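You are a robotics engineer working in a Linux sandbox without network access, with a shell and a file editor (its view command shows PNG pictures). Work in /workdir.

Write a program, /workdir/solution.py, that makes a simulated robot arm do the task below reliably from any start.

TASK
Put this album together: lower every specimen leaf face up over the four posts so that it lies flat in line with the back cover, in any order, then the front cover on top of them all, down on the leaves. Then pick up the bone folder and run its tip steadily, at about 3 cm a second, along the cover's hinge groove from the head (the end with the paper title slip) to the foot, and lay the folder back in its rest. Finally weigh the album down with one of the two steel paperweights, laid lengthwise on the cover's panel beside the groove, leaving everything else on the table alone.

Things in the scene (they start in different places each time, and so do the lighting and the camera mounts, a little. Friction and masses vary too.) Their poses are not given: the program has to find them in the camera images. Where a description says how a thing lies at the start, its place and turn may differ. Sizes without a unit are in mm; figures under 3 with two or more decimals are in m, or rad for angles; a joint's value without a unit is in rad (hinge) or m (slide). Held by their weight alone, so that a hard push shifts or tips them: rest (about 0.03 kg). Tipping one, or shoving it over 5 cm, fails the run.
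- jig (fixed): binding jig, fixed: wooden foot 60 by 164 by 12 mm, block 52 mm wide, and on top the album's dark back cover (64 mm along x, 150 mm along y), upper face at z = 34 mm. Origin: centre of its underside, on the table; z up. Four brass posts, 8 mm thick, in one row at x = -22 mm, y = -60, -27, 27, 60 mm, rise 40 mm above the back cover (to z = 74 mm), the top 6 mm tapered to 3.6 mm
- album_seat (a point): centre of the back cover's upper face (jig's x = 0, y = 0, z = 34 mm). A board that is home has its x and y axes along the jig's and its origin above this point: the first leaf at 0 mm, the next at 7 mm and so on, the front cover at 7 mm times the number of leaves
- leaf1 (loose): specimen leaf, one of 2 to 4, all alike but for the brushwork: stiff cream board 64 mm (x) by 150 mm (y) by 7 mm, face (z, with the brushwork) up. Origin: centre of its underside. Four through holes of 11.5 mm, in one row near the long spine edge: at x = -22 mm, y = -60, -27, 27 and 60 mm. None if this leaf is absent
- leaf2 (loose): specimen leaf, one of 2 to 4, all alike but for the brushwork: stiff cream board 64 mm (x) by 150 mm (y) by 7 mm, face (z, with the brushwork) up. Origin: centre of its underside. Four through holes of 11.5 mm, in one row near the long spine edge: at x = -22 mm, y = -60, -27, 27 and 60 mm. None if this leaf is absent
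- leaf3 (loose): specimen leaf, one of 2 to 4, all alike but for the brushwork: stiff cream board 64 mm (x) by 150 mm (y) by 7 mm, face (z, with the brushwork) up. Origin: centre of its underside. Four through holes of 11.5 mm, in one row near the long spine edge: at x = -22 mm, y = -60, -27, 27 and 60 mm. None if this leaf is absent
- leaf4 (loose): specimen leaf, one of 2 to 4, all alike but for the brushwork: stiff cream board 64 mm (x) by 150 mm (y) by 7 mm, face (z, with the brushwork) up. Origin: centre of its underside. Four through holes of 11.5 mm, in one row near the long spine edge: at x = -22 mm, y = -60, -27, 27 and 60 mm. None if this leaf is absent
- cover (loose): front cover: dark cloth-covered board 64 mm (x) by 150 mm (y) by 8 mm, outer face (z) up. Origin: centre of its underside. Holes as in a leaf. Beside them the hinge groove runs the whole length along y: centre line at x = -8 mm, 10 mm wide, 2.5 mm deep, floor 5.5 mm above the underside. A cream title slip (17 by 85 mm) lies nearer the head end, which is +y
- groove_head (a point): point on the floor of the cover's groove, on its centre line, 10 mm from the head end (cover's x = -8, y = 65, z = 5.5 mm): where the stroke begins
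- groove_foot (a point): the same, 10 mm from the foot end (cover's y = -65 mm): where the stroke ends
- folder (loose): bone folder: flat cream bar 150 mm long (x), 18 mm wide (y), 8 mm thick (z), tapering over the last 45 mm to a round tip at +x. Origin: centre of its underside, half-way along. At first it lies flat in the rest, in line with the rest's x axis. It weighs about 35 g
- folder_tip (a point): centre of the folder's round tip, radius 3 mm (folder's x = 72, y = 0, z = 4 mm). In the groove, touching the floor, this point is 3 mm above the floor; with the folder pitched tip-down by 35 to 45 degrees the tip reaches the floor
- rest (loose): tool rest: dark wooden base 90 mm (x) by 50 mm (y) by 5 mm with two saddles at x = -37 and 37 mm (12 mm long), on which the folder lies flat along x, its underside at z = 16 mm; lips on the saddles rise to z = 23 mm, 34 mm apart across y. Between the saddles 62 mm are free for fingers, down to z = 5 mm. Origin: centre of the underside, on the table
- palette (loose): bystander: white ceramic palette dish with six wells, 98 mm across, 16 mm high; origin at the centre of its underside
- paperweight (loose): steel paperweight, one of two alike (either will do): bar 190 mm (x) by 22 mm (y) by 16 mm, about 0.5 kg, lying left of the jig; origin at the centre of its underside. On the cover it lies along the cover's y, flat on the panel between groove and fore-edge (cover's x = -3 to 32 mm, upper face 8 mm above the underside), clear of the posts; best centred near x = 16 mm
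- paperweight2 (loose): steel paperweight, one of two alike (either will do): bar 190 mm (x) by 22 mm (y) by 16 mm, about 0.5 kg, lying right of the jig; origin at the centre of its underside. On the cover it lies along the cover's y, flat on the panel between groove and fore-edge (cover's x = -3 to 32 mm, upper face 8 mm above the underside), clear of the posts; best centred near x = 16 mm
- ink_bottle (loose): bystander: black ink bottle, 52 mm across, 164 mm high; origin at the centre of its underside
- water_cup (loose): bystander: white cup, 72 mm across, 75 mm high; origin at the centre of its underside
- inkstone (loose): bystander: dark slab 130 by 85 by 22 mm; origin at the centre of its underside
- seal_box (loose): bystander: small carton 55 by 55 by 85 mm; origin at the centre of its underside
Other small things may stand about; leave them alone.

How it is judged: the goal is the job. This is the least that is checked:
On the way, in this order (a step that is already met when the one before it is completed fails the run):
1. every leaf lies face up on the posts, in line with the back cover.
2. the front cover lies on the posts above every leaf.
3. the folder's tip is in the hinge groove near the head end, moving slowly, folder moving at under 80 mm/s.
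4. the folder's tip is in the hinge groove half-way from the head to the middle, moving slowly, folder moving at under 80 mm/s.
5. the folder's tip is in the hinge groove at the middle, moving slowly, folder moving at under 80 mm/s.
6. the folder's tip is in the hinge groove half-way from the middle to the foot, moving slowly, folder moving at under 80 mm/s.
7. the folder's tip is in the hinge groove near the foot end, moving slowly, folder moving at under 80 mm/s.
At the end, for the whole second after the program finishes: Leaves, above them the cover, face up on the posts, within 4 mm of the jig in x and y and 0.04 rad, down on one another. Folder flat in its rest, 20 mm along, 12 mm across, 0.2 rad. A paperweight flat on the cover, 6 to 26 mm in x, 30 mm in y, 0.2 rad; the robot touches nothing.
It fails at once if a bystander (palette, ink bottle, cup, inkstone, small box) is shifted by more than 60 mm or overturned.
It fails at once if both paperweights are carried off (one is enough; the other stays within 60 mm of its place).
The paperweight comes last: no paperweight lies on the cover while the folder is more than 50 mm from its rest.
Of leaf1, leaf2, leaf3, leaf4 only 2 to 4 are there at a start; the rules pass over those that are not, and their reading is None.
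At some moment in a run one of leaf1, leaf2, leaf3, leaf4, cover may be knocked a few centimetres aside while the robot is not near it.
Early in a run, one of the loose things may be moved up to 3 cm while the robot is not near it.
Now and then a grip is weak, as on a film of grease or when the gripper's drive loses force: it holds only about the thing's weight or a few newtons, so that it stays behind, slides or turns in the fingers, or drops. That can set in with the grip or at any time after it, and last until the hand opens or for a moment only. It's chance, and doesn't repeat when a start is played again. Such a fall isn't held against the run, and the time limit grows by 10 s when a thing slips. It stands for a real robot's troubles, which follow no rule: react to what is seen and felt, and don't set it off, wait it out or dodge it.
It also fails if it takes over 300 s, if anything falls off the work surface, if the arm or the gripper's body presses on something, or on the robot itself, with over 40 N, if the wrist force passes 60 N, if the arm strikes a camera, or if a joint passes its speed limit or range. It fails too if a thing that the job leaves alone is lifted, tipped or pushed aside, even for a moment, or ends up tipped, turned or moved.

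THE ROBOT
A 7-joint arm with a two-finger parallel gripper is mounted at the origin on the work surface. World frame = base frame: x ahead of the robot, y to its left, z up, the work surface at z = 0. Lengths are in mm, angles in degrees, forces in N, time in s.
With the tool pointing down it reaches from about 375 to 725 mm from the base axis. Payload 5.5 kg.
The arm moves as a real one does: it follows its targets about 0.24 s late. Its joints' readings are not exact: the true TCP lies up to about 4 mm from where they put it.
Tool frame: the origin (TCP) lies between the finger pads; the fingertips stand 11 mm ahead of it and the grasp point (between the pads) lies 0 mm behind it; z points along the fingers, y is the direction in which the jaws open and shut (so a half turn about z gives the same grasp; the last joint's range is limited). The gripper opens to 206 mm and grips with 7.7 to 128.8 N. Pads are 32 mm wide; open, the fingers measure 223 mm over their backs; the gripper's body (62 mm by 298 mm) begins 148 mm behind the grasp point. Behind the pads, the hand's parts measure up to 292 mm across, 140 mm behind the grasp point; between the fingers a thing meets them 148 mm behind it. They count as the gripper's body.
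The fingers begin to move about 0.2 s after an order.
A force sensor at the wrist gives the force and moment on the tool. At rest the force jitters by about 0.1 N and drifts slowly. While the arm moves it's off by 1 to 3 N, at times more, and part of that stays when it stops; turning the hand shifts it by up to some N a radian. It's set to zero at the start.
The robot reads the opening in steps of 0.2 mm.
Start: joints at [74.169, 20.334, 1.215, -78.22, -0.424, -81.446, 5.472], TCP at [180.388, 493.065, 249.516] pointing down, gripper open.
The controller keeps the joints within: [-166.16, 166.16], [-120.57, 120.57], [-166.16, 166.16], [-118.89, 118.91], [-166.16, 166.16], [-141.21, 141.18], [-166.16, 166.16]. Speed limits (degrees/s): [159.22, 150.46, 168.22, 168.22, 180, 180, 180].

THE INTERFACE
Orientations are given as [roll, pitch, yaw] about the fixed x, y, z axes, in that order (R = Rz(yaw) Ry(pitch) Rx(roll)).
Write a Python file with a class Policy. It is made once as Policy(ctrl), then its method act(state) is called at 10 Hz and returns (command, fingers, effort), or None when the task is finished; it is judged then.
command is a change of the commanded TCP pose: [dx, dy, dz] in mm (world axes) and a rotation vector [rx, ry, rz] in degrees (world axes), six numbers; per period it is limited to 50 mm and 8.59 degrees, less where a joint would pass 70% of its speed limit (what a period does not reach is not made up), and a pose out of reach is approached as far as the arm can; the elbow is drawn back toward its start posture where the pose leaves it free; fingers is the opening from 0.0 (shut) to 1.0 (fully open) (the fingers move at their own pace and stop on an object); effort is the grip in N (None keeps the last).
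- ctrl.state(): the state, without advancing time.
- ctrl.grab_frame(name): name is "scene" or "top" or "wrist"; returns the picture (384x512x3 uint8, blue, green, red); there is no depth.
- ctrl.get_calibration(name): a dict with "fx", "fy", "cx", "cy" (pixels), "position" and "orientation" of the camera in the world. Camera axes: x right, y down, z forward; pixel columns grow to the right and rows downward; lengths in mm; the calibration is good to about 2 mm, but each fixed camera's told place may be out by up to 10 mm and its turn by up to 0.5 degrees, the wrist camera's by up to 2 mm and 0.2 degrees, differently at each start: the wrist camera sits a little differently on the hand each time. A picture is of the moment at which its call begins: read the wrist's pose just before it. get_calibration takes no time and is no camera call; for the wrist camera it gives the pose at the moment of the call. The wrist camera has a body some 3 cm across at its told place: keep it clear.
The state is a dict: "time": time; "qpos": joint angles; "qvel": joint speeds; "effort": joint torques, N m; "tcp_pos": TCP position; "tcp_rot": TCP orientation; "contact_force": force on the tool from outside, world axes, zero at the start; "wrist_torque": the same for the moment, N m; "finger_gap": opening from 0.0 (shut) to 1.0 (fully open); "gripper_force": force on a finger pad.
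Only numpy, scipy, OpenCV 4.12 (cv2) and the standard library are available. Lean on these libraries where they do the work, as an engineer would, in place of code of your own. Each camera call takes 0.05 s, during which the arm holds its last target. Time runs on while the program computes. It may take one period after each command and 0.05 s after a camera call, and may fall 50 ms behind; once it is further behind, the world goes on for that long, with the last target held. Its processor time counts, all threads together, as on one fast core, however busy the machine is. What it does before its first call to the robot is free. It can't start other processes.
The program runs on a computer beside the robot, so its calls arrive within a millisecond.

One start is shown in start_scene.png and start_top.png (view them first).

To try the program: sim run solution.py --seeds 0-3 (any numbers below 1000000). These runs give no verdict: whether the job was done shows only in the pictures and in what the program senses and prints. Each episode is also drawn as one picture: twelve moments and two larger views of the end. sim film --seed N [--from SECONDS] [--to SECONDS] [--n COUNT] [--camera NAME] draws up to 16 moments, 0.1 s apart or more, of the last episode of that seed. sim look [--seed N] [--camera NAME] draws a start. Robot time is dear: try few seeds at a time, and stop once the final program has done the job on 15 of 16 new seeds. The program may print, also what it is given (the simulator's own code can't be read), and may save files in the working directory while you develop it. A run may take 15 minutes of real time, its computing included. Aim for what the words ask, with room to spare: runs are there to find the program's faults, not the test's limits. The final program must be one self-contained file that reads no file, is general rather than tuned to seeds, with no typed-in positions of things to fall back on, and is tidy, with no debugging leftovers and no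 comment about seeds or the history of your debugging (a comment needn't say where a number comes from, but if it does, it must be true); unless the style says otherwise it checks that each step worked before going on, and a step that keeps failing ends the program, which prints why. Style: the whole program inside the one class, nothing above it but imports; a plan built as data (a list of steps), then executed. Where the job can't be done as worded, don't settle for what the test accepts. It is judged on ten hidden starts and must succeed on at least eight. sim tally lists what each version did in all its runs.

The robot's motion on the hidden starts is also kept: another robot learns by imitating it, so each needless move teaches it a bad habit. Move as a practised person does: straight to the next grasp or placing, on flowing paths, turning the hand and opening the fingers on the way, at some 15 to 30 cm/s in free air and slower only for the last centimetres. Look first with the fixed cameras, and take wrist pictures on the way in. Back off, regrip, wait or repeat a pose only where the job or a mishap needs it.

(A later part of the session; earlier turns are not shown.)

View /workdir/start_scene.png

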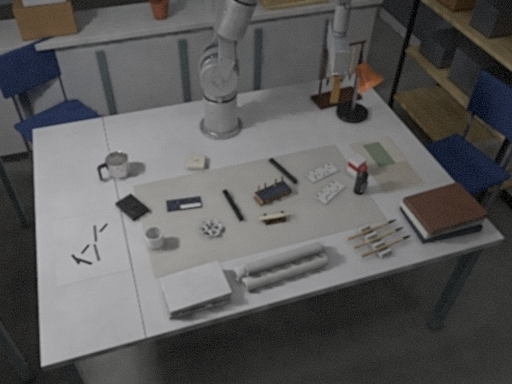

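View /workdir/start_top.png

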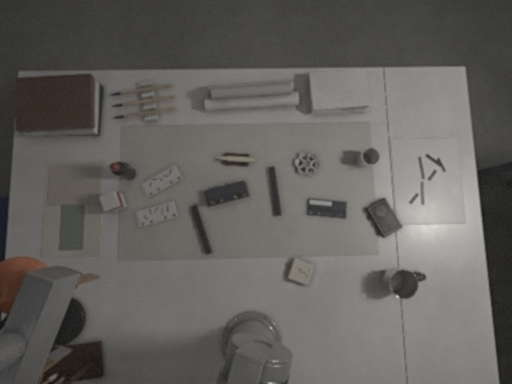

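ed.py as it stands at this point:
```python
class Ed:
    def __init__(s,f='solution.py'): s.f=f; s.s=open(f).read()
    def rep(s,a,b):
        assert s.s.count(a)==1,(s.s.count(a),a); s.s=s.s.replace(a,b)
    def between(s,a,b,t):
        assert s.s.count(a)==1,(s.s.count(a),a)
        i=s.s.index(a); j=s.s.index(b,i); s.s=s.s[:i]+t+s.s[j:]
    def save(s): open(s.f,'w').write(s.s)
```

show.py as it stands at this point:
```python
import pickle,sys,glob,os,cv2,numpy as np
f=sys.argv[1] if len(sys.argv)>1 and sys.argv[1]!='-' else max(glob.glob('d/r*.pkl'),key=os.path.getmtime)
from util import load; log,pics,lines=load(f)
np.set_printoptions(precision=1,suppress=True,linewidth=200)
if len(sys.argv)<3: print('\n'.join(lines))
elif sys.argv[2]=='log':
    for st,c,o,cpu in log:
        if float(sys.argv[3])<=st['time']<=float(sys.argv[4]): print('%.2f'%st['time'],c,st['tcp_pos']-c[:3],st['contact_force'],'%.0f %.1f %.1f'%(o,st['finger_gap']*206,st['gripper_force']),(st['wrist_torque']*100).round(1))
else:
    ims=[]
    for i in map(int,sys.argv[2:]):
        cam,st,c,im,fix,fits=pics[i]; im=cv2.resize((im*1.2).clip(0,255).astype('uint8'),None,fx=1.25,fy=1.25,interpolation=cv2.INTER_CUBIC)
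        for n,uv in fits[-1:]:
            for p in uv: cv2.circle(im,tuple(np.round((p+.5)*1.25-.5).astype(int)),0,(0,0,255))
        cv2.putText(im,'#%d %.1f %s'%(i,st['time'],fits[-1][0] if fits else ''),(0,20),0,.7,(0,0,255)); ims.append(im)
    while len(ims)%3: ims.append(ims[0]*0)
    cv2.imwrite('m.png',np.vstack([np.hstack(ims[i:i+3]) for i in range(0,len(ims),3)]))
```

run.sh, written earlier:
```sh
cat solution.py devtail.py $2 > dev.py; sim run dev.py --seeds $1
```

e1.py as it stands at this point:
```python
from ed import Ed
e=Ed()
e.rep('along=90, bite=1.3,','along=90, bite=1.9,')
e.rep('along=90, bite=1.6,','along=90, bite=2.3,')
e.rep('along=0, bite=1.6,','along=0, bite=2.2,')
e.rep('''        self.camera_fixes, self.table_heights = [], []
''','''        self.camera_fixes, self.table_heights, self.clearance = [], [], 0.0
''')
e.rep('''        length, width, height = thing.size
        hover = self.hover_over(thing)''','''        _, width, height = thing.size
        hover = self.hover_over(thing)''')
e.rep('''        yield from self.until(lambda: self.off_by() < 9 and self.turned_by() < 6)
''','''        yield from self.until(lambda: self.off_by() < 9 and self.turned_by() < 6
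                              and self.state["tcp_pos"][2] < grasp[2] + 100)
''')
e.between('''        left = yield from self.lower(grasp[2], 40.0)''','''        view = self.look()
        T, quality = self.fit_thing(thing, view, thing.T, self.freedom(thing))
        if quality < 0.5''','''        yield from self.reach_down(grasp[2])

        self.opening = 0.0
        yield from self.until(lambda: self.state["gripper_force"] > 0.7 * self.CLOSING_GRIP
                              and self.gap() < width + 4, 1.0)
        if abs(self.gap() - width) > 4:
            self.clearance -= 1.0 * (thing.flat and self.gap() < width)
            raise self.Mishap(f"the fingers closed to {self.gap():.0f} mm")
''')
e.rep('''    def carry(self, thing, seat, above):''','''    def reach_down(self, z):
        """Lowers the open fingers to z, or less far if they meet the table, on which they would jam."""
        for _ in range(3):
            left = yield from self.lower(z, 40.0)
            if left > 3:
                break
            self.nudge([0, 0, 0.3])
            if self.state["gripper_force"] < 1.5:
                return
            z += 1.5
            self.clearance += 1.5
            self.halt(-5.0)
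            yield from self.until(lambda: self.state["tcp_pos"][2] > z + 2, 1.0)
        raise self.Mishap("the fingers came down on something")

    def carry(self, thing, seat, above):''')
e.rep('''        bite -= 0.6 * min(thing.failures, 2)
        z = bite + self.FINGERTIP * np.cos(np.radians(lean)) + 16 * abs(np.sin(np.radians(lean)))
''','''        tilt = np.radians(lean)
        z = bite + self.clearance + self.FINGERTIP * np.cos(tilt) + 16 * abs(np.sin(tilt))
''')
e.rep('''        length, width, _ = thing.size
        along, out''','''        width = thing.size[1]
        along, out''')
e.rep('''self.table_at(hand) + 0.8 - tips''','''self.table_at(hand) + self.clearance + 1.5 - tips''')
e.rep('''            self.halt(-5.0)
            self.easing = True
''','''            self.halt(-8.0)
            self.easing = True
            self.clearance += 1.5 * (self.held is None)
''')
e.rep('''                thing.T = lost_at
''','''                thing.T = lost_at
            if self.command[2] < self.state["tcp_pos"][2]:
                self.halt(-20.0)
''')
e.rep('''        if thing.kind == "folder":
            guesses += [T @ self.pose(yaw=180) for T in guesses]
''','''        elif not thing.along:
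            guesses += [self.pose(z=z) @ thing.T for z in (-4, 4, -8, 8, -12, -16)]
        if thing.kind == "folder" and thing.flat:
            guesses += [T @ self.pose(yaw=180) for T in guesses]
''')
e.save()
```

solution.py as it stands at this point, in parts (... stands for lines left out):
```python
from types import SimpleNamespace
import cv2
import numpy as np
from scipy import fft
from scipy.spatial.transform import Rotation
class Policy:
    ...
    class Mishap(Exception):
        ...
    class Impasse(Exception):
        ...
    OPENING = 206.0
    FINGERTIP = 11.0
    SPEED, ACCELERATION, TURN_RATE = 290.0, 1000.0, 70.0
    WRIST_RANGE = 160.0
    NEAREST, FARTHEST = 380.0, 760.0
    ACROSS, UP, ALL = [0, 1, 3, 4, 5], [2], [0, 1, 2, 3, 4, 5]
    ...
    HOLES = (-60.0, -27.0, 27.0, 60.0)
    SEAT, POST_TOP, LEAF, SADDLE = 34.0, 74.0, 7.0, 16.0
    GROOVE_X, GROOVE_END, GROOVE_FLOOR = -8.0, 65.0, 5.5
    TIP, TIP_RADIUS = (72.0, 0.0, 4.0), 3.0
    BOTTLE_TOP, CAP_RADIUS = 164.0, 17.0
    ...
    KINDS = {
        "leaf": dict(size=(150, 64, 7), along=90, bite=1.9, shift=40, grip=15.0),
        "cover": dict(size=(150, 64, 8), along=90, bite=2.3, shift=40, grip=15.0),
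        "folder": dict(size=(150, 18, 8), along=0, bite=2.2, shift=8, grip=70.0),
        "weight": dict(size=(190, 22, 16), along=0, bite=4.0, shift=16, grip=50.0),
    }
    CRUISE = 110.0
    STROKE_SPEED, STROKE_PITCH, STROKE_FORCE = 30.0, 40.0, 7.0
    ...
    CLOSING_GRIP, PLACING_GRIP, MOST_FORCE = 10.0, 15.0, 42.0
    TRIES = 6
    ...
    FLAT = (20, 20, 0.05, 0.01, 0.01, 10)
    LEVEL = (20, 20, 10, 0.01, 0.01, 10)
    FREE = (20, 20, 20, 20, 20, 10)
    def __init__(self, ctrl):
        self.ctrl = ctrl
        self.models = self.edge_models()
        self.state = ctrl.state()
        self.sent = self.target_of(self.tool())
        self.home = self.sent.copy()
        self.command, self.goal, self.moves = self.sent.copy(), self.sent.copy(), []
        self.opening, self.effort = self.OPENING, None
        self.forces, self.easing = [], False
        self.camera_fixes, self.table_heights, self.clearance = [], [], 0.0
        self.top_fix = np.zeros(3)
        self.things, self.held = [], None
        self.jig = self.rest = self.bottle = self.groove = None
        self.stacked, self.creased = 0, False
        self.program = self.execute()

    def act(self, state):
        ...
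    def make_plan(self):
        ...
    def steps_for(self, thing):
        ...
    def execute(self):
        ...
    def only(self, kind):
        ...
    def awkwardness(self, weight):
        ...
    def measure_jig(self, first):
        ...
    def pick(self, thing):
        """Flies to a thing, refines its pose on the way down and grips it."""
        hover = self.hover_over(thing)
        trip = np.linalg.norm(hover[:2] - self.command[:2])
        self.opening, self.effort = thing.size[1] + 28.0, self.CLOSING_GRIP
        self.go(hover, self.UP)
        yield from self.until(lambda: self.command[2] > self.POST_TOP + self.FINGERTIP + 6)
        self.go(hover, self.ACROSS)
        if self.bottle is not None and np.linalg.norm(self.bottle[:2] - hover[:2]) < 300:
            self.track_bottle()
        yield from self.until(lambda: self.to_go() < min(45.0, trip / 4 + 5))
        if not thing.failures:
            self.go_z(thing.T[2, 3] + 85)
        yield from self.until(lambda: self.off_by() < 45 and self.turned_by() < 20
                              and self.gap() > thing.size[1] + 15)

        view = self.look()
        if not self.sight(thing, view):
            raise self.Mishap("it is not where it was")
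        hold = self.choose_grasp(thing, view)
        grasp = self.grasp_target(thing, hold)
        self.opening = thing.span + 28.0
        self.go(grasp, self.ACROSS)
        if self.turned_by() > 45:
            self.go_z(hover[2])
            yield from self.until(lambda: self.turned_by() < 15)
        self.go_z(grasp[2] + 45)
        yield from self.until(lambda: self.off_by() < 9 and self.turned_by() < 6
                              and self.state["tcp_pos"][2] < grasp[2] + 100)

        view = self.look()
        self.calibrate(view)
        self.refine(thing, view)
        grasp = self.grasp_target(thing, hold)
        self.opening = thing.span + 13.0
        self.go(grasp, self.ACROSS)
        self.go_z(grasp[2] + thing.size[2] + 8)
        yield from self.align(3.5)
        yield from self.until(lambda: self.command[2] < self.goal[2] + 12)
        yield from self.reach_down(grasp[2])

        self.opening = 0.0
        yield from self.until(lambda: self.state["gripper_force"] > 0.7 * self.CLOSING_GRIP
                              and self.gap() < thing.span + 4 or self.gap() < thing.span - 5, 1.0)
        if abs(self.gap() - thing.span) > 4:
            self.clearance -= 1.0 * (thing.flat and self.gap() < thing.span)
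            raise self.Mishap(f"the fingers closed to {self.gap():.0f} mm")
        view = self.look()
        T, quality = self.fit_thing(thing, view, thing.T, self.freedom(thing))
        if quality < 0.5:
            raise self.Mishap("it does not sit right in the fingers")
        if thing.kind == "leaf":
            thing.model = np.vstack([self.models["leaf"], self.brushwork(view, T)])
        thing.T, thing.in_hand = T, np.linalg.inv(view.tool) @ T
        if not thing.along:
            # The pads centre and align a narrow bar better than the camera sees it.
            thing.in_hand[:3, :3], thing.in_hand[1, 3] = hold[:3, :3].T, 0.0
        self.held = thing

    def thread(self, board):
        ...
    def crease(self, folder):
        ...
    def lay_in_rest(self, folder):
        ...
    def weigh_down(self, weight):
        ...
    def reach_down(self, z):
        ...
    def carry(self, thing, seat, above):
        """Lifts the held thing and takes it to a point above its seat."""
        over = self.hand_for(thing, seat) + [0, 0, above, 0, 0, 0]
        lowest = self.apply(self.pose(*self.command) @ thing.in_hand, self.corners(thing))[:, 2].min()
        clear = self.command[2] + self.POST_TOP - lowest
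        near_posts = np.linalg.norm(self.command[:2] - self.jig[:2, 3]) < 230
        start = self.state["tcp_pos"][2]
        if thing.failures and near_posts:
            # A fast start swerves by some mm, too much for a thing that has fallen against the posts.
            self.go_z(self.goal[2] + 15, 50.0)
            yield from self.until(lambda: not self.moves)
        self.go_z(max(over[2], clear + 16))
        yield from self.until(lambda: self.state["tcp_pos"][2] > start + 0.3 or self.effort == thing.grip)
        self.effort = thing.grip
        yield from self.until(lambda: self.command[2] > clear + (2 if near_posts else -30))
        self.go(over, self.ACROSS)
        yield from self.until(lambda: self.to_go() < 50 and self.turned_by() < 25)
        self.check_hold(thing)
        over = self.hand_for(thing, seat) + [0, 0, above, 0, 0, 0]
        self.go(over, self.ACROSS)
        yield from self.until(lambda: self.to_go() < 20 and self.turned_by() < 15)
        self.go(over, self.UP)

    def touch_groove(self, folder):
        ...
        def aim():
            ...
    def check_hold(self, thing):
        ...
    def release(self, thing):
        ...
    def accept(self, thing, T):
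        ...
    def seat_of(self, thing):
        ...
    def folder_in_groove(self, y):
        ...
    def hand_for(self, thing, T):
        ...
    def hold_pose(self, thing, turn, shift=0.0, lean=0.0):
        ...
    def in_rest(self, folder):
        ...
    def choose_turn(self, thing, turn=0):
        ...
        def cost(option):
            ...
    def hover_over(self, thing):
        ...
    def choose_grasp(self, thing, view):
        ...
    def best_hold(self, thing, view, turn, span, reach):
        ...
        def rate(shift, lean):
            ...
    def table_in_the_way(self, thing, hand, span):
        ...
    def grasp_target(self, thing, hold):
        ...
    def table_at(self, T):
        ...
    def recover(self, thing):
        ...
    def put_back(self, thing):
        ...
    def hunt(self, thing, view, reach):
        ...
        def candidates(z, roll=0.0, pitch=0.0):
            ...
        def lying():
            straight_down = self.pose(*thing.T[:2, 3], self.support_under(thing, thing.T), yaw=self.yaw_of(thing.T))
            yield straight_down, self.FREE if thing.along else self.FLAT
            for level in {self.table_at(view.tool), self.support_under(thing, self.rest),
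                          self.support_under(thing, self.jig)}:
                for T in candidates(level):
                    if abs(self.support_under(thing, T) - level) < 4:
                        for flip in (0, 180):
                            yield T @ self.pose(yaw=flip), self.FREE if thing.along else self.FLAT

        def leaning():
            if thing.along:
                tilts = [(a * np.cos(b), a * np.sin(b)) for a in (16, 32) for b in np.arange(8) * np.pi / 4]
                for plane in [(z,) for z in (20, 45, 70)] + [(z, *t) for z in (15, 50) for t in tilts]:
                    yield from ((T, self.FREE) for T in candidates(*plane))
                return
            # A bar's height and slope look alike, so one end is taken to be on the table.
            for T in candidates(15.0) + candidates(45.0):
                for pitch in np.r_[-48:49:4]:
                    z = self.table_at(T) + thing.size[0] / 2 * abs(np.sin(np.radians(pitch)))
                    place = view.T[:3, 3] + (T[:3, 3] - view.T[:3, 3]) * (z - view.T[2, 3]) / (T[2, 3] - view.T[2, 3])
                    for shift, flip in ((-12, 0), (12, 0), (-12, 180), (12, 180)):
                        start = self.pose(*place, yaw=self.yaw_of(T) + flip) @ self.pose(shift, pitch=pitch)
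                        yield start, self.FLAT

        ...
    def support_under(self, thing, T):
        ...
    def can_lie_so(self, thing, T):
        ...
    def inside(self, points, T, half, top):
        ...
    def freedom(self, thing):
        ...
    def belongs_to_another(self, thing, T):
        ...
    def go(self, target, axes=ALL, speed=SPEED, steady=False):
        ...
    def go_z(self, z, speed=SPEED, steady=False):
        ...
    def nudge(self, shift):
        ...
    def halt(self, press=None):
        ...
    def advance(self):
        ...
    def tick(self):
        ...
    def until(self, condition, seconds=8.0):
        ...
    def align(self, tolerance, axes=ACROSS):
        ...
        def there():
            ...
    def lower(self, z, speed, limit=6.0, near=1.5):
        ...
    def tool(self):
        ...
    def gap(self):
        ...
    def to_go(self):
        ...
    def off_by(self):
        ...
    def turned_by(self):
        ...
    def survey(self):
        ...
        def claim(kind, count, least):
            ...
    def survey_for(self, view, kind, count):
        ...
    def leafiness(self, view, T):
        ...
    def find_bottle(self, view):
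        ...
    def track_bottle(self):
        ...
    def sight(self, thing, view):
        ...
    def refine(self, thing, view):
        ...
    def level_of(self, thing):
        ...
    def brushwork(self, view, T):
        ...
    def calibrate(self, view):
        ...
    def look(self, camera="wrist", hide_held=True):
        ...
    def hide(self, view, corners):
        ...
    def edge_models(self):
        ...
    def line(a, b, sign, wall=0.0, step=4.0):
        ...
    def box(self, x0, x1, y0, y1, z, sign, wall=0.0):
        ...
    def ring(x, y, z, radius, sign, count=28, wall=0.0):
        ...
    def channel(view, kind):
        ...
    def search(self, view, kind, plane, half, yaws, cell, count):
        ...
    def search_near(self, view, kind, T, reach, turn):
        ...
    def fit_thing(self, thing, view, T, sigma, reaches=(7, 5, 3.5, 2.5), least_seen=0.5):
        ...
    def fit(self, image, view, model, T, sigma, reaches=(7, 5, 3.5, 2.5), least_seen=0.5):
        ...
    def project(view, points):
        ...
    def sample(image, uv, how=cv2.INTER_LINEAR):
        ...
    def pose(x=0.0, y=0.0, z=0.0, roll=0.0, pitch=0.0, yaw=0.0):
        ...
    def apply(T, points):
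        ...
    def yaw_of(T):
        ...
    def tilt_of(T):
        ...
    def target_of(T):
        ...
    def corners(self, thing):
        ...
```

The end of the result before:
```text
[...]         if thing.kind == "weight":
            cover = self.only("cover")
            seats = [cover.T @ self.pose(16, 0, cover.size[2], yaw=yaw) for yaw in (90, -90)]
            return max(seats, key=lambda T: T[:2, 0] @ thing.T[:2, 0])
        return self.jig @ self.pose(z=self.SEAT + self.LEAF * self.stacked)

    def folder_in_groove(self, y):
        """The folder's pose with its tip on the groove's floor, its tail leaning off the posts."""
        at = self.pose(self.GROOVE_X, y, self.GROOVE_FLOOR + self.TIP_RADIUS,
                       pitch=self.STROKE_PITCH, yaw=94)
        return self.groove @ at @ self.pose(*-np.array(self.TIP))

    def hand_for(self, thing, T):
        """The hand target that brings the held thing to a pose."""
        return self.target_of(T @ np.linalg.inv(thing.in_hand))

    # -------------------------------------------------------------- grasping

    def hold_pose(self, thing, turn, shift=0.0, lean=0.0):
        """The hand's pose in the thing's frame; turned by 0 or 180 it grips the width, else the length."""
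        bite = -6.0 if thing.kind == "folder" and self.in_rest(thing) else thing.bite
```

```bash
cd /workdir && cat > e6.py <<'E'
from ed import Ed
e=Ed()
e.rep('''        near_posts = np.linalg.norm(self.command[:2] - self.jig[:2, 3]) < 230
''','''        from_jig = np.linalg.norm(self.command[:2] - self.jig[:2, 3])
''')
e.rep('if thing.failures and near_posts:','if thing.failures and from_jig < 90:')
e.rep('(2 if near_posts else -30)','(2 if from_jig < 230 else -30)')
e.rep('''            straight_down = self.pose(*thing.T[:2, 3], self.support_under(thing, thing.T), yaw=self.yaw_of(thing.T))
            yield straight_down, self.FREE if thing.along else self.FLAT
''','''            sigma = self.FREE if thing.along else self.FLAT
            yield self.pose(*thing.T[:2, 3], self.support_under(thing, thing.T), yaw=self.yaw_of(thing.T)), sigma
''')
e.rep('yield T @ self.pose(yaw=flip), self.FREE if thing.along else self.FLAT','yield T @ self.pose(yaw=flip), sigma')
e.rep('''                    place = view.T[:3, 3] + (T[:3, 3] - view.T[:3, 3]) * (z - view.T[2, 3]) / (T[2, 3] - view.T[2, 3])
''','''                    ray = T[:3, 3] - view.T[:3, 3]
                    place = T[:3, 3] + ray * (z - T[2, 3]) / ray[2]
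''')
e.rep('''        yield from self.until(lambda: self.state["gripper_force"] > 0.7 * self.CLOSING_GRIP
                              and self.gap() < thing.span + 4 or self.gap() < thing.span - 5, 1.0)
''','''        yield from self.until(lambda: self.gap() < thing.span - 5 or (
            self.gap() < thing.span + 4 and self.state["gripper_force"] > 0.7 * self.CLOSING_GRIP), 1.0)
''')
e.rep('''        self.camera_fixes, self.table_heights, self.clearance = [], [], 0.0
''','''        self.camera_fixes, self.table_heights = [], []
        self.clearance = 0.0  # added to every bite; learnt from touching the table or missing a thing
''')
e.save()
E
python3 e6.py; python3 -c "import solution"; awk 'length>115{print FNR": "length}' solution.py; md5sum solution.py; time sim run solution.py --seeds 100-103
```

```text
6f84e9d1740cdb2cc12e13687a1bbe44  solution.py
seed 100: ran (68.72 s, 0.52 s of it while the program computed)
  peaks (forces smoothed over 0.04 s; joint_speed as a share of its limit): {'wrist_N': 20.37, 'joint_speed': 0.43}
  printed:
    38.5 s: thread cover: it slipped out of the fingers
    67.4 s: album of 4 leaves finished
seed 101: ran (52.78 s, 0.47 s of it while the program computed)
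  peaks (forces smoothed over 0.04 s; joint_speed as a share of its limit): {'wrist_N': 31.44, 'joint_speed': 0.43}
  printed:
    51.5 s: album of 2 leaves finished
seed 102: ran (75.19 s, 0.54 s of it while the program computed)
  peaks (forces smoothed over 0.04 s; joint_speed as a share of its limit): {'wrist_N': 22.57, 'joint_speed': 0.36}
  printed:
    43.2 s: thread cover: it does not lie as it should
    46.3 s: thread cover: it slipped out of the fingers
    73.9 s: album of 4 leaves finished
seed 103: ran (66.19 s, 0.54 s of it while the program computed)
  peaks (forces smoothed over 0.04 s; joint_speed as a share of its limit): {'wrist_N': 28.89, 'joint_speed': 0.41}
  printed:
    64.9 s: album of 4 leaves finished
seed 100 drawn, picture: /workdir/pics/film_41_100.png
seed 101 drawn, picture: /workdir/pics/film_41_101.png
seed 102 drawn, picture: /workdir/pics/film_41_102.png
seed 103 drawn, picture: /workdir/pics/film_41_103.png
4 run

real	1m49.110s
user	0m0.021s
sys	0m0.008s
```

View /workdir/pics/film_41_102.png

```bash
cd /workdir && sim film --seed 102 --from 37 --to 50 --n 16 --camera wrist; python3 -c "
import cv2; print(cv2.imread('pics/film_41_102.png').shape)"
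```

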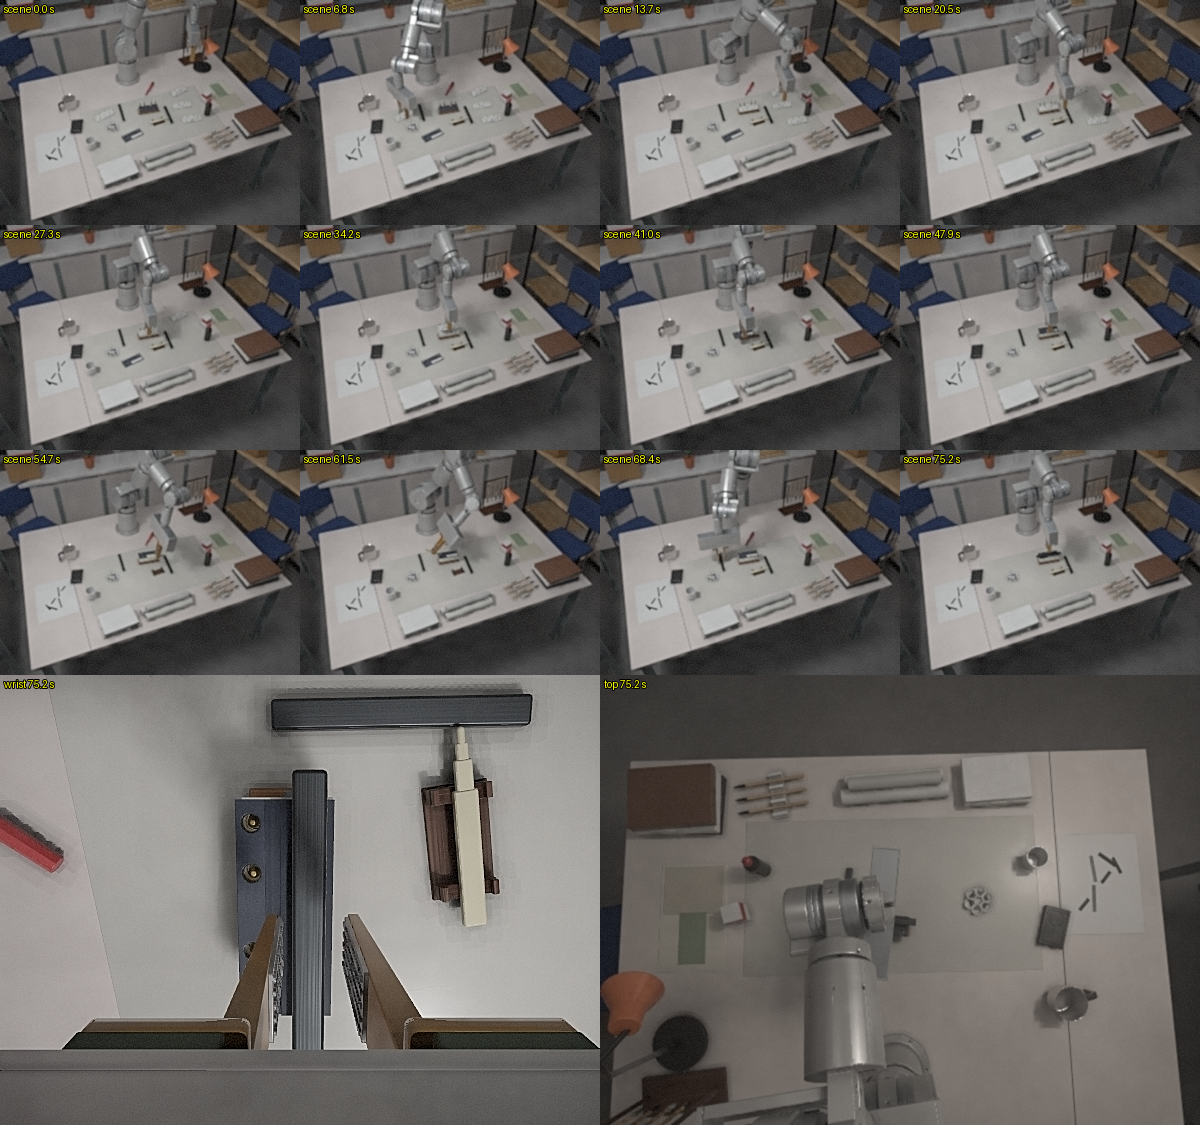

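```text
picture: /workdir/pics/part_3_102.png
(1125, 1200, 3)
```

View /workdir/pics/part_3_102.png

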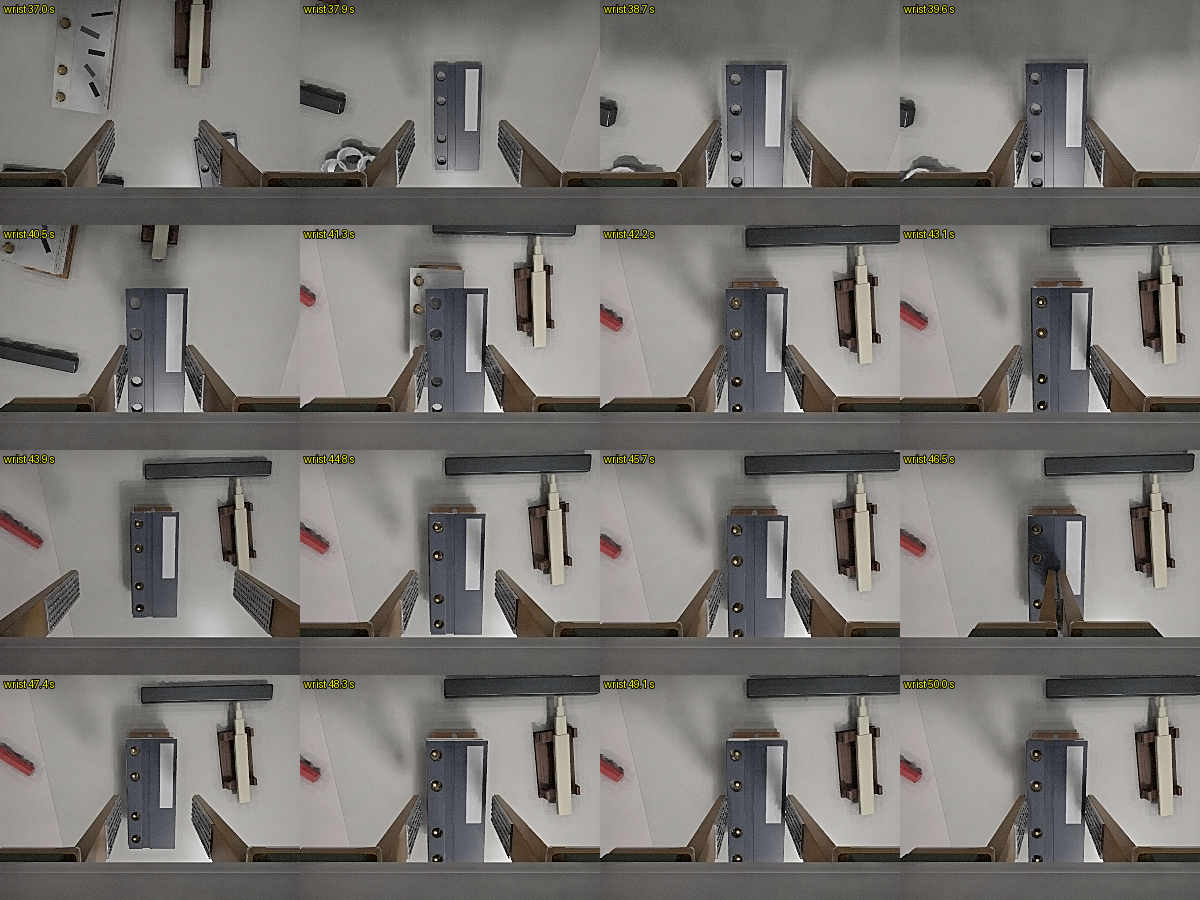

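```bash
cd /workdir && sh run.sh 101,102 | tee out.txt; for f in $(grep -o 'd/r[0-9]*.pkl' out.txt); do python3 show.py $f | grep -v "cal q\|fit sight\|fit refine" | cut -c1-170; done
```

```text
seed 101: ran (58.38 s, 0.48 s of it while the program computed)
  peaks (forces smoothed over 0.04 s; joint_speed as a share of its limit): {'wrist_N': 20.46, 'joint_speed': 0.43}
  printed:
    d/r14460.pkl
    24.3 s: thread cover: it slipped out of the fingers
    27.2 s: thread cover: it slipped out of the fingers
    57.1 s: album of 2 leaves finished
seed 102: ran (67.57 s, 0.47 s of it while the program computed)
  peaks (forces smoothed over 0.04 s; joint_speed as a share of its limit): {'wrist_N': 22.41, 'joint_speed': 0.36}
  printed:
    d/r12811.pkl
    66.3 s: album of 4 leaves finished
seed 101 drawn, picture: /workdir/pics/film_43_101.png
seed 102 drawn, picture: /workdir/pics/film_43_102.png
2 run
0.0 bottle [589.26 429.64 164.  ] jig [509.25 -88.47  -0.  ] [('cover', array([419., 271.]), 7), ('weight', array([ 579., -277.]), 155), ('weight', array([458., 131.]), 1
0.0 CPU 0.54
3.9    fit measure_jig #1 q 0.92 [505.76 -86.27  -1.74] yaw 2.97 tilt 0.0 d [ 0.63 -1.63 -1.74] rel [-24.7   16.46 131.07]
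4.1    fit measure_jig #2 q 0.96 [505.71 -86.22  -2.64] yaw 2.96 tilt 0.0 d [-0.04  0.05 -0.9 ] rel [ -8.33  12.61 128.68]
4.2    fit measure_jig #3 q 0.95 [505.78 -85.99  -2.38] yaw 3.00 tilt 0.0 d [0.08 0.23 0.26] rel [  5.46  13.01 125.79]
4.4    fit measure_jig #4 q 0.94 [505.81 -85.78  -2.04] yaw 2.99 tilt 0.0 d [0.04 0.21 0.34] rel [ 20.44  14.67 124.37]
4.4 PICK leaf
5.4    hold [ 0.   0.  12.9] lean 0
6.9    lower left 0.9 dF [0.88 1.88 2.57] err [0.29 0.42 0.91]
7.2    fit pick #7 q 0.95 [ 323.96 -303.79   -1.44] yaw -21.98 tilt 0.0 d [-0.02  0.26 -0.  ] rel [-0.98 -0.15 13.19]
7.2 CARRY leaf
8.9    fit check_hold #8 q 0.76 [ 445.55 -158.42   97.58] yaw -5.22 tilt 1.1 d [-0.12  0.53  1.51] rel [-0.45 -0.27 11.68]
11.0    lower left 1.3 dF [0.59 1.01 1.25] err [0.05 0.36 1.34]
11.8    fit release #9 q 0.89 [506.05 -85.57  32.35] yaw 2.92 tilt 0.0 d [ 0.2  -0.07 -1.38] rel [-2.26  1.52 40.42]
11.8    accept True [0.27 0.3  0.56] yaw -0.06 tilt 0.0
11.8 PICK leaf
13.6    hold [ 0.   0.  12.9] lean 0
15.2    lower left 0.9 dF [0.99 2.11 1.43] err [-0.29  1.87  0.88]
15.5    fit pick #13 q 0.98 [675.26 200.74  -1.95] yaw -15.57 tilt 0.0 d [-1.29  0.35 -0.  ] rel [-1.87 -0.09 13.18]
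15.5 CARRY leaf
17.4    fit check_hold #14 q 0.86 [551.12  -7.33  94.61] yaw -1.83 tilt 1.1 d [ 0.05 -0.13 -0.45] rel [-1.99 -0.03 13.63]
19.2    lower left 1.4 dF [1.38 1.96 0.94] err [-0.04  0.4   1.43]
20.0    fit release #15 q 0.88 [506.02 -85.64  39.14] yaw 2.90 tilt 0.3 d [ 0.26 -0.18 -2.12] rel [-2.6   1.34 37.92]
20.0    accept True [ 0.23  0.24 -0.08] yaw -0.08 tilt 0.3
20.0 PICK cover
21.9    hold [ 0.   0.  13.3] lean 0
23.5    lower left 1.1 dF [1.14 1.28 1.13] err [-0.08  0.16  1.11]
23.8    fit pick #19 q 0.95 [415.38 272.78  -1.18] yaw 7.35 tilt 0.0 d [-1.19  0.44 -0.  ] rel [ 0.88 -0.11 13.54]
23.8 CARRY cover
24.3 RECOVER cover
24.3 found [415.38 272.78  -1.18] 7.351781896930834 0.00013658777420632646 False
24.3 PICK cover
24.8    hold [ 0.   0.  13.3] lean 0
26.4    lower left 0.9 dF [1.42 2.8  1.99] err [0.19 0.37 0.87]
26.7    fit pick #23 q 0.94 [413.29 272.17  -1.17] yaw 7.41 tilt 0.0 d [-0.33  0.52  0.  ] rel [ 0.42 -0.13 13.81]
26.7 CARRY cover
27.2 RECOVER cover
27.2 found [413.29 272.17  -1.17] 7.410198883286609 0.0003820892236618771 False
27.2 PICK cover
27.7    hold [ 0.   0.  13.3] lean 0
29.3    lower left 0.9 dF [1.93 2.59 2.25] err [0.27 0.39 0.9 ]
29.6    fit pick #27 q 0.94 [409.77 269.89  -1.45] yaw 7.50 tilt 0.0 d [0.05 0.65 0.  ] rel [ 0.33 -0.14 13.99]
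29.6 CARRY cover
31.7    fit check_hold #28 q 0.99 [484.1   -6.77  96.16] yaw 3.87 tilt 1.1 d [ 0.03 -0.06 -0.33] rel [ 0.27 -0.12 14.32]
33.4    lower left 1.0 dF [0.45 0.78 1.92] err [0.2  0.4  1.01]
34.2    fit release #29 q 0.89 [506.14 -85.79  45.5 ] yaw 2.84 tilt 0.6 d [ 0.12 -0.33 -2.29] rel [-0.12  1.53 39.38]
34.2    accept True [ 0.35  0.07 -0.68] yaw -0.14 tilt 0.6
34.2 PICK folder
35.0    hold [0. 0. 5.] lean 0
36.6    lower left 0.8 dF [2.23 1.25 2.94] err [0.24 0.42 0.85]
36.9    fit pick #32 q 0.89 [613.52 -59.81  14.04] yaw 87.27 tilt 0.0 d [-1.76  0.23  0.  ] rel [-2.12 -0.17  5.14]
36.9 CARRY folder
38.1    fit check_hold #33 q 0.95 [560.36 -70.41 127.3 ] yaw 91.01 tilt 19.0 d [-0.2   0.1  -0.11] rel [-2.32 -0.1   5.25]
38.6    fit aim #34 q 0.75 [509.03 -87.73  47.27] yaw 2.75 tilt 0.0 d [ 2.79 -2.08  1.08] rel [38.21 -0.37 80.68]
39.3    fit aim #35 q 0.84 [509.37 -87.24  48.01] yaw 2.88 tilt 0.0 d [0.36 0.47 0.74] rel [28.75  4.46 53.83]
44.7    fit check_hold #36 q 0.81 [ 511.77 -209.91   99.48] yaw 97.13 tilt 40.1 d [-0.69  0.06 -0.19] rel [-2.81 -0.06  5.33]
44.7 CARRY folder
45.7    fit check_hold #37 q 0.86 [ 557.75 -144.17  136.84] yaw 91.86 tilt 22.4 d [-0.25  0.05 -0.1 ] rel [-2.37 -0.05  5.24]
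47.4    lower left 1.3 dF [2.08 1.34 0.94] err [-0.01 -0.63  1.26]
48.2    fit release #38 q 0.72 [612.93 -58.57  15.9 ] yaw 87.76 tilt 0.1 d [ 0.07  0.91 -0.  ] rel [-1.85  1.99 33.73]
48.2    accept True [-0.55  0.89  1.85] yaw 0.64 tilt 0.1
48.2 PICK weight
50.4    hold [ 0.  0. 15.] lean 0
52.3    lower left 0.4 dF [0.84 1.45 1.58] err [-0.21  0.47  0.41]
52.6    fit pick #41 q 0.90 [ 575.45 -275.71   -1.79] yaw 153.96 tilt 0.0 d [-0.58 -0.38 -0.  ] rel [ 2.19 -0.15 12.62]
52.6 CARRY weight
54.4    fit check_hold #42 q 0.90 [ 539.03 -147.15   91.64] yaw 112.37 tilt 3.2 d [ 0.11  0.07 -1.52] rel [ 2.08  0.07 14.15]
56.1    lower left 0.3 dF [1.02 1.47 2.61] err [-0.1   0.11  0.31]
56.9    fit release #43 q 0.72 [521.92 -84.59  54.8 ] yaw 92.90 tilt 0.1 d [0.33 0.06 0.  ] rel [ 0.71 -1.08 38.29]
56.9    accept True [0.42 0.18 0.61] yaw 0.06 tilt 0.1
0.0 bottle [656.49 426.74 164.  ] jig [466.74  26.27  -0.  ] [('cover', array([ 667., -169.]), 12), ('weight', array([ 416., -174.]), 175), ('weight', array([565., 155.])
0.0 CPU 0.52
3.3    fit measure_jig #1 q 0.92 [455.51  20.47  -1.16] yaw -7.01 tilt 0.0 d [-0.46 -1.09 -1.16] rel [-32.47  17.57 132.94]
3.5    fit measure_jig #2 q 0.95 [455.49  20.42  -1.61] yaw -7.07 tilt 0.0 d [-0.02 -0.06 -0.45] rel [-18.1    6.18 129.08]
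3.6    fit measure_jig #3 q 0.92 [455.46  20.58  -1.82] yaw -7.09 tilt 0.0 d [-0.05  0.16 -0.21] rel [ -8.43  -1.58 126.19]
3.8    fit measure_jig #4 q 0.94 [455.5   20.56  -1.95] yaw -7.05 tilt 0.0 d [ 0.04 -0.01 -0.13] rel [  2.41  -5.73 124.17]
3.8 PICK leaf
5.1    hold [ 0.   0.  12.9] lean 0
6.7    lower left 0.9 dF [1.11 0.87 1.14] err [0.34 0.62 0.86]
7.0    fit pick #7 q 0.93 [ 385.06 -310.14   -2.12] yaw 18.97 tilt 0.0 d [ 1.18  0.01 -0.  ] rel [-1.13  0.12 13.12]
7.0 CARRY leaf
9.0    fit check_hold #8 q 0.93 [436.57 -64.83  94.65] yaw -0.80 tilt 0.3 d [-0.02 -0.06  0.05] rel [-1.19  0.1  13.08]
11.1    lower left 1.3 dF [1.04 1.73 1.22] err [0.07 1.13 1.3 ]
11.9    fit release #9 q 0.87 [455.78  21.64  31.53] yaw -6.97 tilt 1.1 d [ 0.24 -0.05 -2.49] rel [-1.56  2.62 41.13]
11.9    accept True [ 0.16  1.1  -0.58] yaw 0.09 tilt 1.1
11.9 PICK leaf
13.4    hold [ 0.   0.  12.9] lean 0
14.8    lower left 1.0 dF [1.35 1.82 3.3 ] err [0.28 0.37 0.98]
15.1    fit pick #13 q 0.99 [489.3  291.06  -1.52] yaw -9.19 tilt 0.0 d [ 0.2   0.64 -0.  ] rel [ 0.25  0.08 13.65]
15.1 CARRY leaf
16.7    fit check_hold #14 q 0.94 [465.83 120.9   93.74] yaw -7.76 tilt 0.5 d [ 0.09 -0.04 -0.26] rel [ 0.22  0.17 13.9 ]
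18.6    lower left 1.5 dF [0.71 1.5  1.63] err [-0.08  0.12  1.46]
19.4    fit release #15 q 0.84 [455.83  20.84  39.39] yaw -7.19 tilt 0.3 d [ 0.41  0.19 -1.34] rel [-1.07  2.49 37.44]
19.4    accept True [0.31 0.31 0.72] yaw -0.13 tilt 0.3
19.4 PICK leaf
21.2    hold [ 0.   0.  12.9] lean 0
23.1    lower left 0.9 dF [1.13 0.98 3.04] err [0.19 0.13 0.89]
23.4    fit pick #19 q 0.99 [684.7  322.93  -2.15] yaw -9.49 tilt 0.0 d [ 0.95  0.32 -0.  ] rel [ 1.21  0.11 13.54]
23.4 CARRY leaf
25.6    fit check_hold #20 q 0.92 [502.14  84.14  95.5 ] yaw -7.13 tilt 0.4 d [ 0.06 -0.01  0.11] rel [ 1.19  0.17 13.42]
27.3    lower left 1.1 dF [1.3  0.9  1.67] err [ 0.3  -0.87  1.09]
28.1    fit release #21 q 0.88 [455.94  20.73  47.41] yaw -7.13 tilt 0.4 d [ 0.03  1.03 -0.26] rel [-0.19  2.5  36.2 ]
28.1    accept True [0.43 0.21 1.43] yaw -0.07 tilt 0.4
28.1 PICK leaf
29.9    hold [ 0.   0.  12.9] lean 0
31.4    lower left 0.6 dF [1.4  1.16 1.49] err [-0.35 -0.35  0.61]
31.7    fit pick #24 q 0.96 [326.76 337.6   -1.73] yaw 14.70 tilt 0.0 d [-1.42  0.89 -0.  ] rel [ 1.92  0.12 12.8 ]
31.7 CARRY leaf
33.6    fit check_hold #25 q 0.94 [421.53  98.45  95.26] yaw -1.84 tilt 0.1 d [ 0.04 -0.14 -0.4 ] rel [ 1.79  0.16 13.2 ]
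35.2    lower left 1.4 dF [1.72 1.98 1.13] err [-0.4   0.82  1.37]
36.0    fit release #26 q 0.92 [455.91  20.88  53.13] yaw -6.95 tilt 0.5 d [ 0.9  -0.44 -2.26] rel [ 2.53  1.82 38.  ]
36.0    accept True [ 0.39  0.36 -0.29] yaw 0.12 tilt 0.5
36.0 PICK cover
37.5    hold [ 0.   0.  13.3] lean 0
39.0    lower left 1.1 dF [2.83 0.77 3.94] err [-0.28 -1.09  1.1 ]
39.3    fit pick #29 q 0.96 [ 653.63 -174.23   -1.74] yaw 11.69 tilt 0.0 d [-0.57  0.31 -0.  ] rel [ 1.   -0.11 13.82]
39.3 CARRY cover
41.0    fit check_hold #30 q 0.95 [520.7  -44.65  94.94] yaw -0.51 tilt 0.4 d [ 0.03 -0.06 -0.26] rel [ 0.94 -0.08 14.08]
42.4    lower left 1.0 dF [0.86 1.06 0.95] err [0.04 0.28 0.96]
43.2    fit release #31 q 0.90 [455.89  20.76  61.53] yaw -6.96 tilt 0.2 d [ 0.38 -0.05 -0.38] rel [-0.64  2.36 36.64]
43.2    accept True [0.38 0.24 1.18] yaw 0.10 tilt 0.2
43.2 PICK folder
44.1    hold [0. 0. 5.] lean 0
45.7    lower left 1.0 dF [2.01 0.54 2.27] err [ 0.46 -0.41  0.96]
46.0    fit pick #34 q 0.92 [596.74  53.55  14.16] yaw 91.15 tilt 0.0 d [-1.41 -0.44  0.  ] rel [-1.33 -0.06  5.86]
46.0 CARRY folder
47.2    fit check_hold #35 q 1.00 [529.83  46.38 128.95] yaw 88.73 tilt 17.8 d [0.39 0.04 0.04] rel [-0.93 -0.04  5.82]
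47.7    fit aim #36 q 0.77 [456.8   18.18  62.13] yaw -6.97 tilt 0.0 d [ 1.21 -2.46  1.78] rel [23.39 -4.64 71.86]
48.3    fit aim #37 q 0.85 [456.51  18.48  62.59] yaw -6.74 tilt 0.0 d [-0.32  0.26  0.47] rel [29.47  3.97 53.68]
53.8    fit check_hold #38 q 0.88 [ 439.43 -100.28  113.55] yaw 87.89 tilt 39.4 d [-1.82 -0.08  0.17] rel [-3.14  0.08  5.68]
53.8 CARRY folder
54.9    fit check_hold #39 q 1.00 [521.73 -21.27 135.08] yaw 88.98 tilt 18.3 d [2.51 0.03 0.13] rel [-0.64  0.06  5.52]
56.6    lower left 1.5 dF [0.59 2.27 1.57] err [0.21 0.45 1.48]
57.4    fit release #40 q 0.71 [595.73  55.89  16.25] yaw 91.77 tilt 0.1 d [0.49 0.75 0.  ] rel [ 1.82  2.04 33.66]
57.4    accept True [0.95 0.53 2.08] yaw 0.64 tilt 0.1
57.4 PICK weight
59.3    hold [ 0.  0. 15.] lean 0
61.2    lower left 1.0 dF [0.68 2.29 1.21] err [0.18 0.66 1.04]
61.5    fit pick #43 q 0.97 [ 404.2  -178.     -1.97] yaw 174.48 tilt 0.0 d [-0.46 -1.69 -0.  ] rel [ 0.24 -0.12 15.02]
61.5 CARRY weight
63.8    fit check_hold #44 q 0.95 [454.44 -25.59  90.31] yaw -117.19 tilt 1.3 d [-0.08 -0.12 -0.85] rel [ 0.33 -0.12 15.87]
65.3    lower left 1.4 dF [4.11 1.17 1.62] err [-0.37  0.22  1.39]
66.1    fit release #45 q 0.57 [472.64  18.27  70.03] yaw -95.98 tilt 0.1 d [0.63 1.34 0.  ] rel [-0.49  1.1  37.15]
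66.1    accept True [0.45 0.93 1.68] yaw 0.98 tilt 0.1
```

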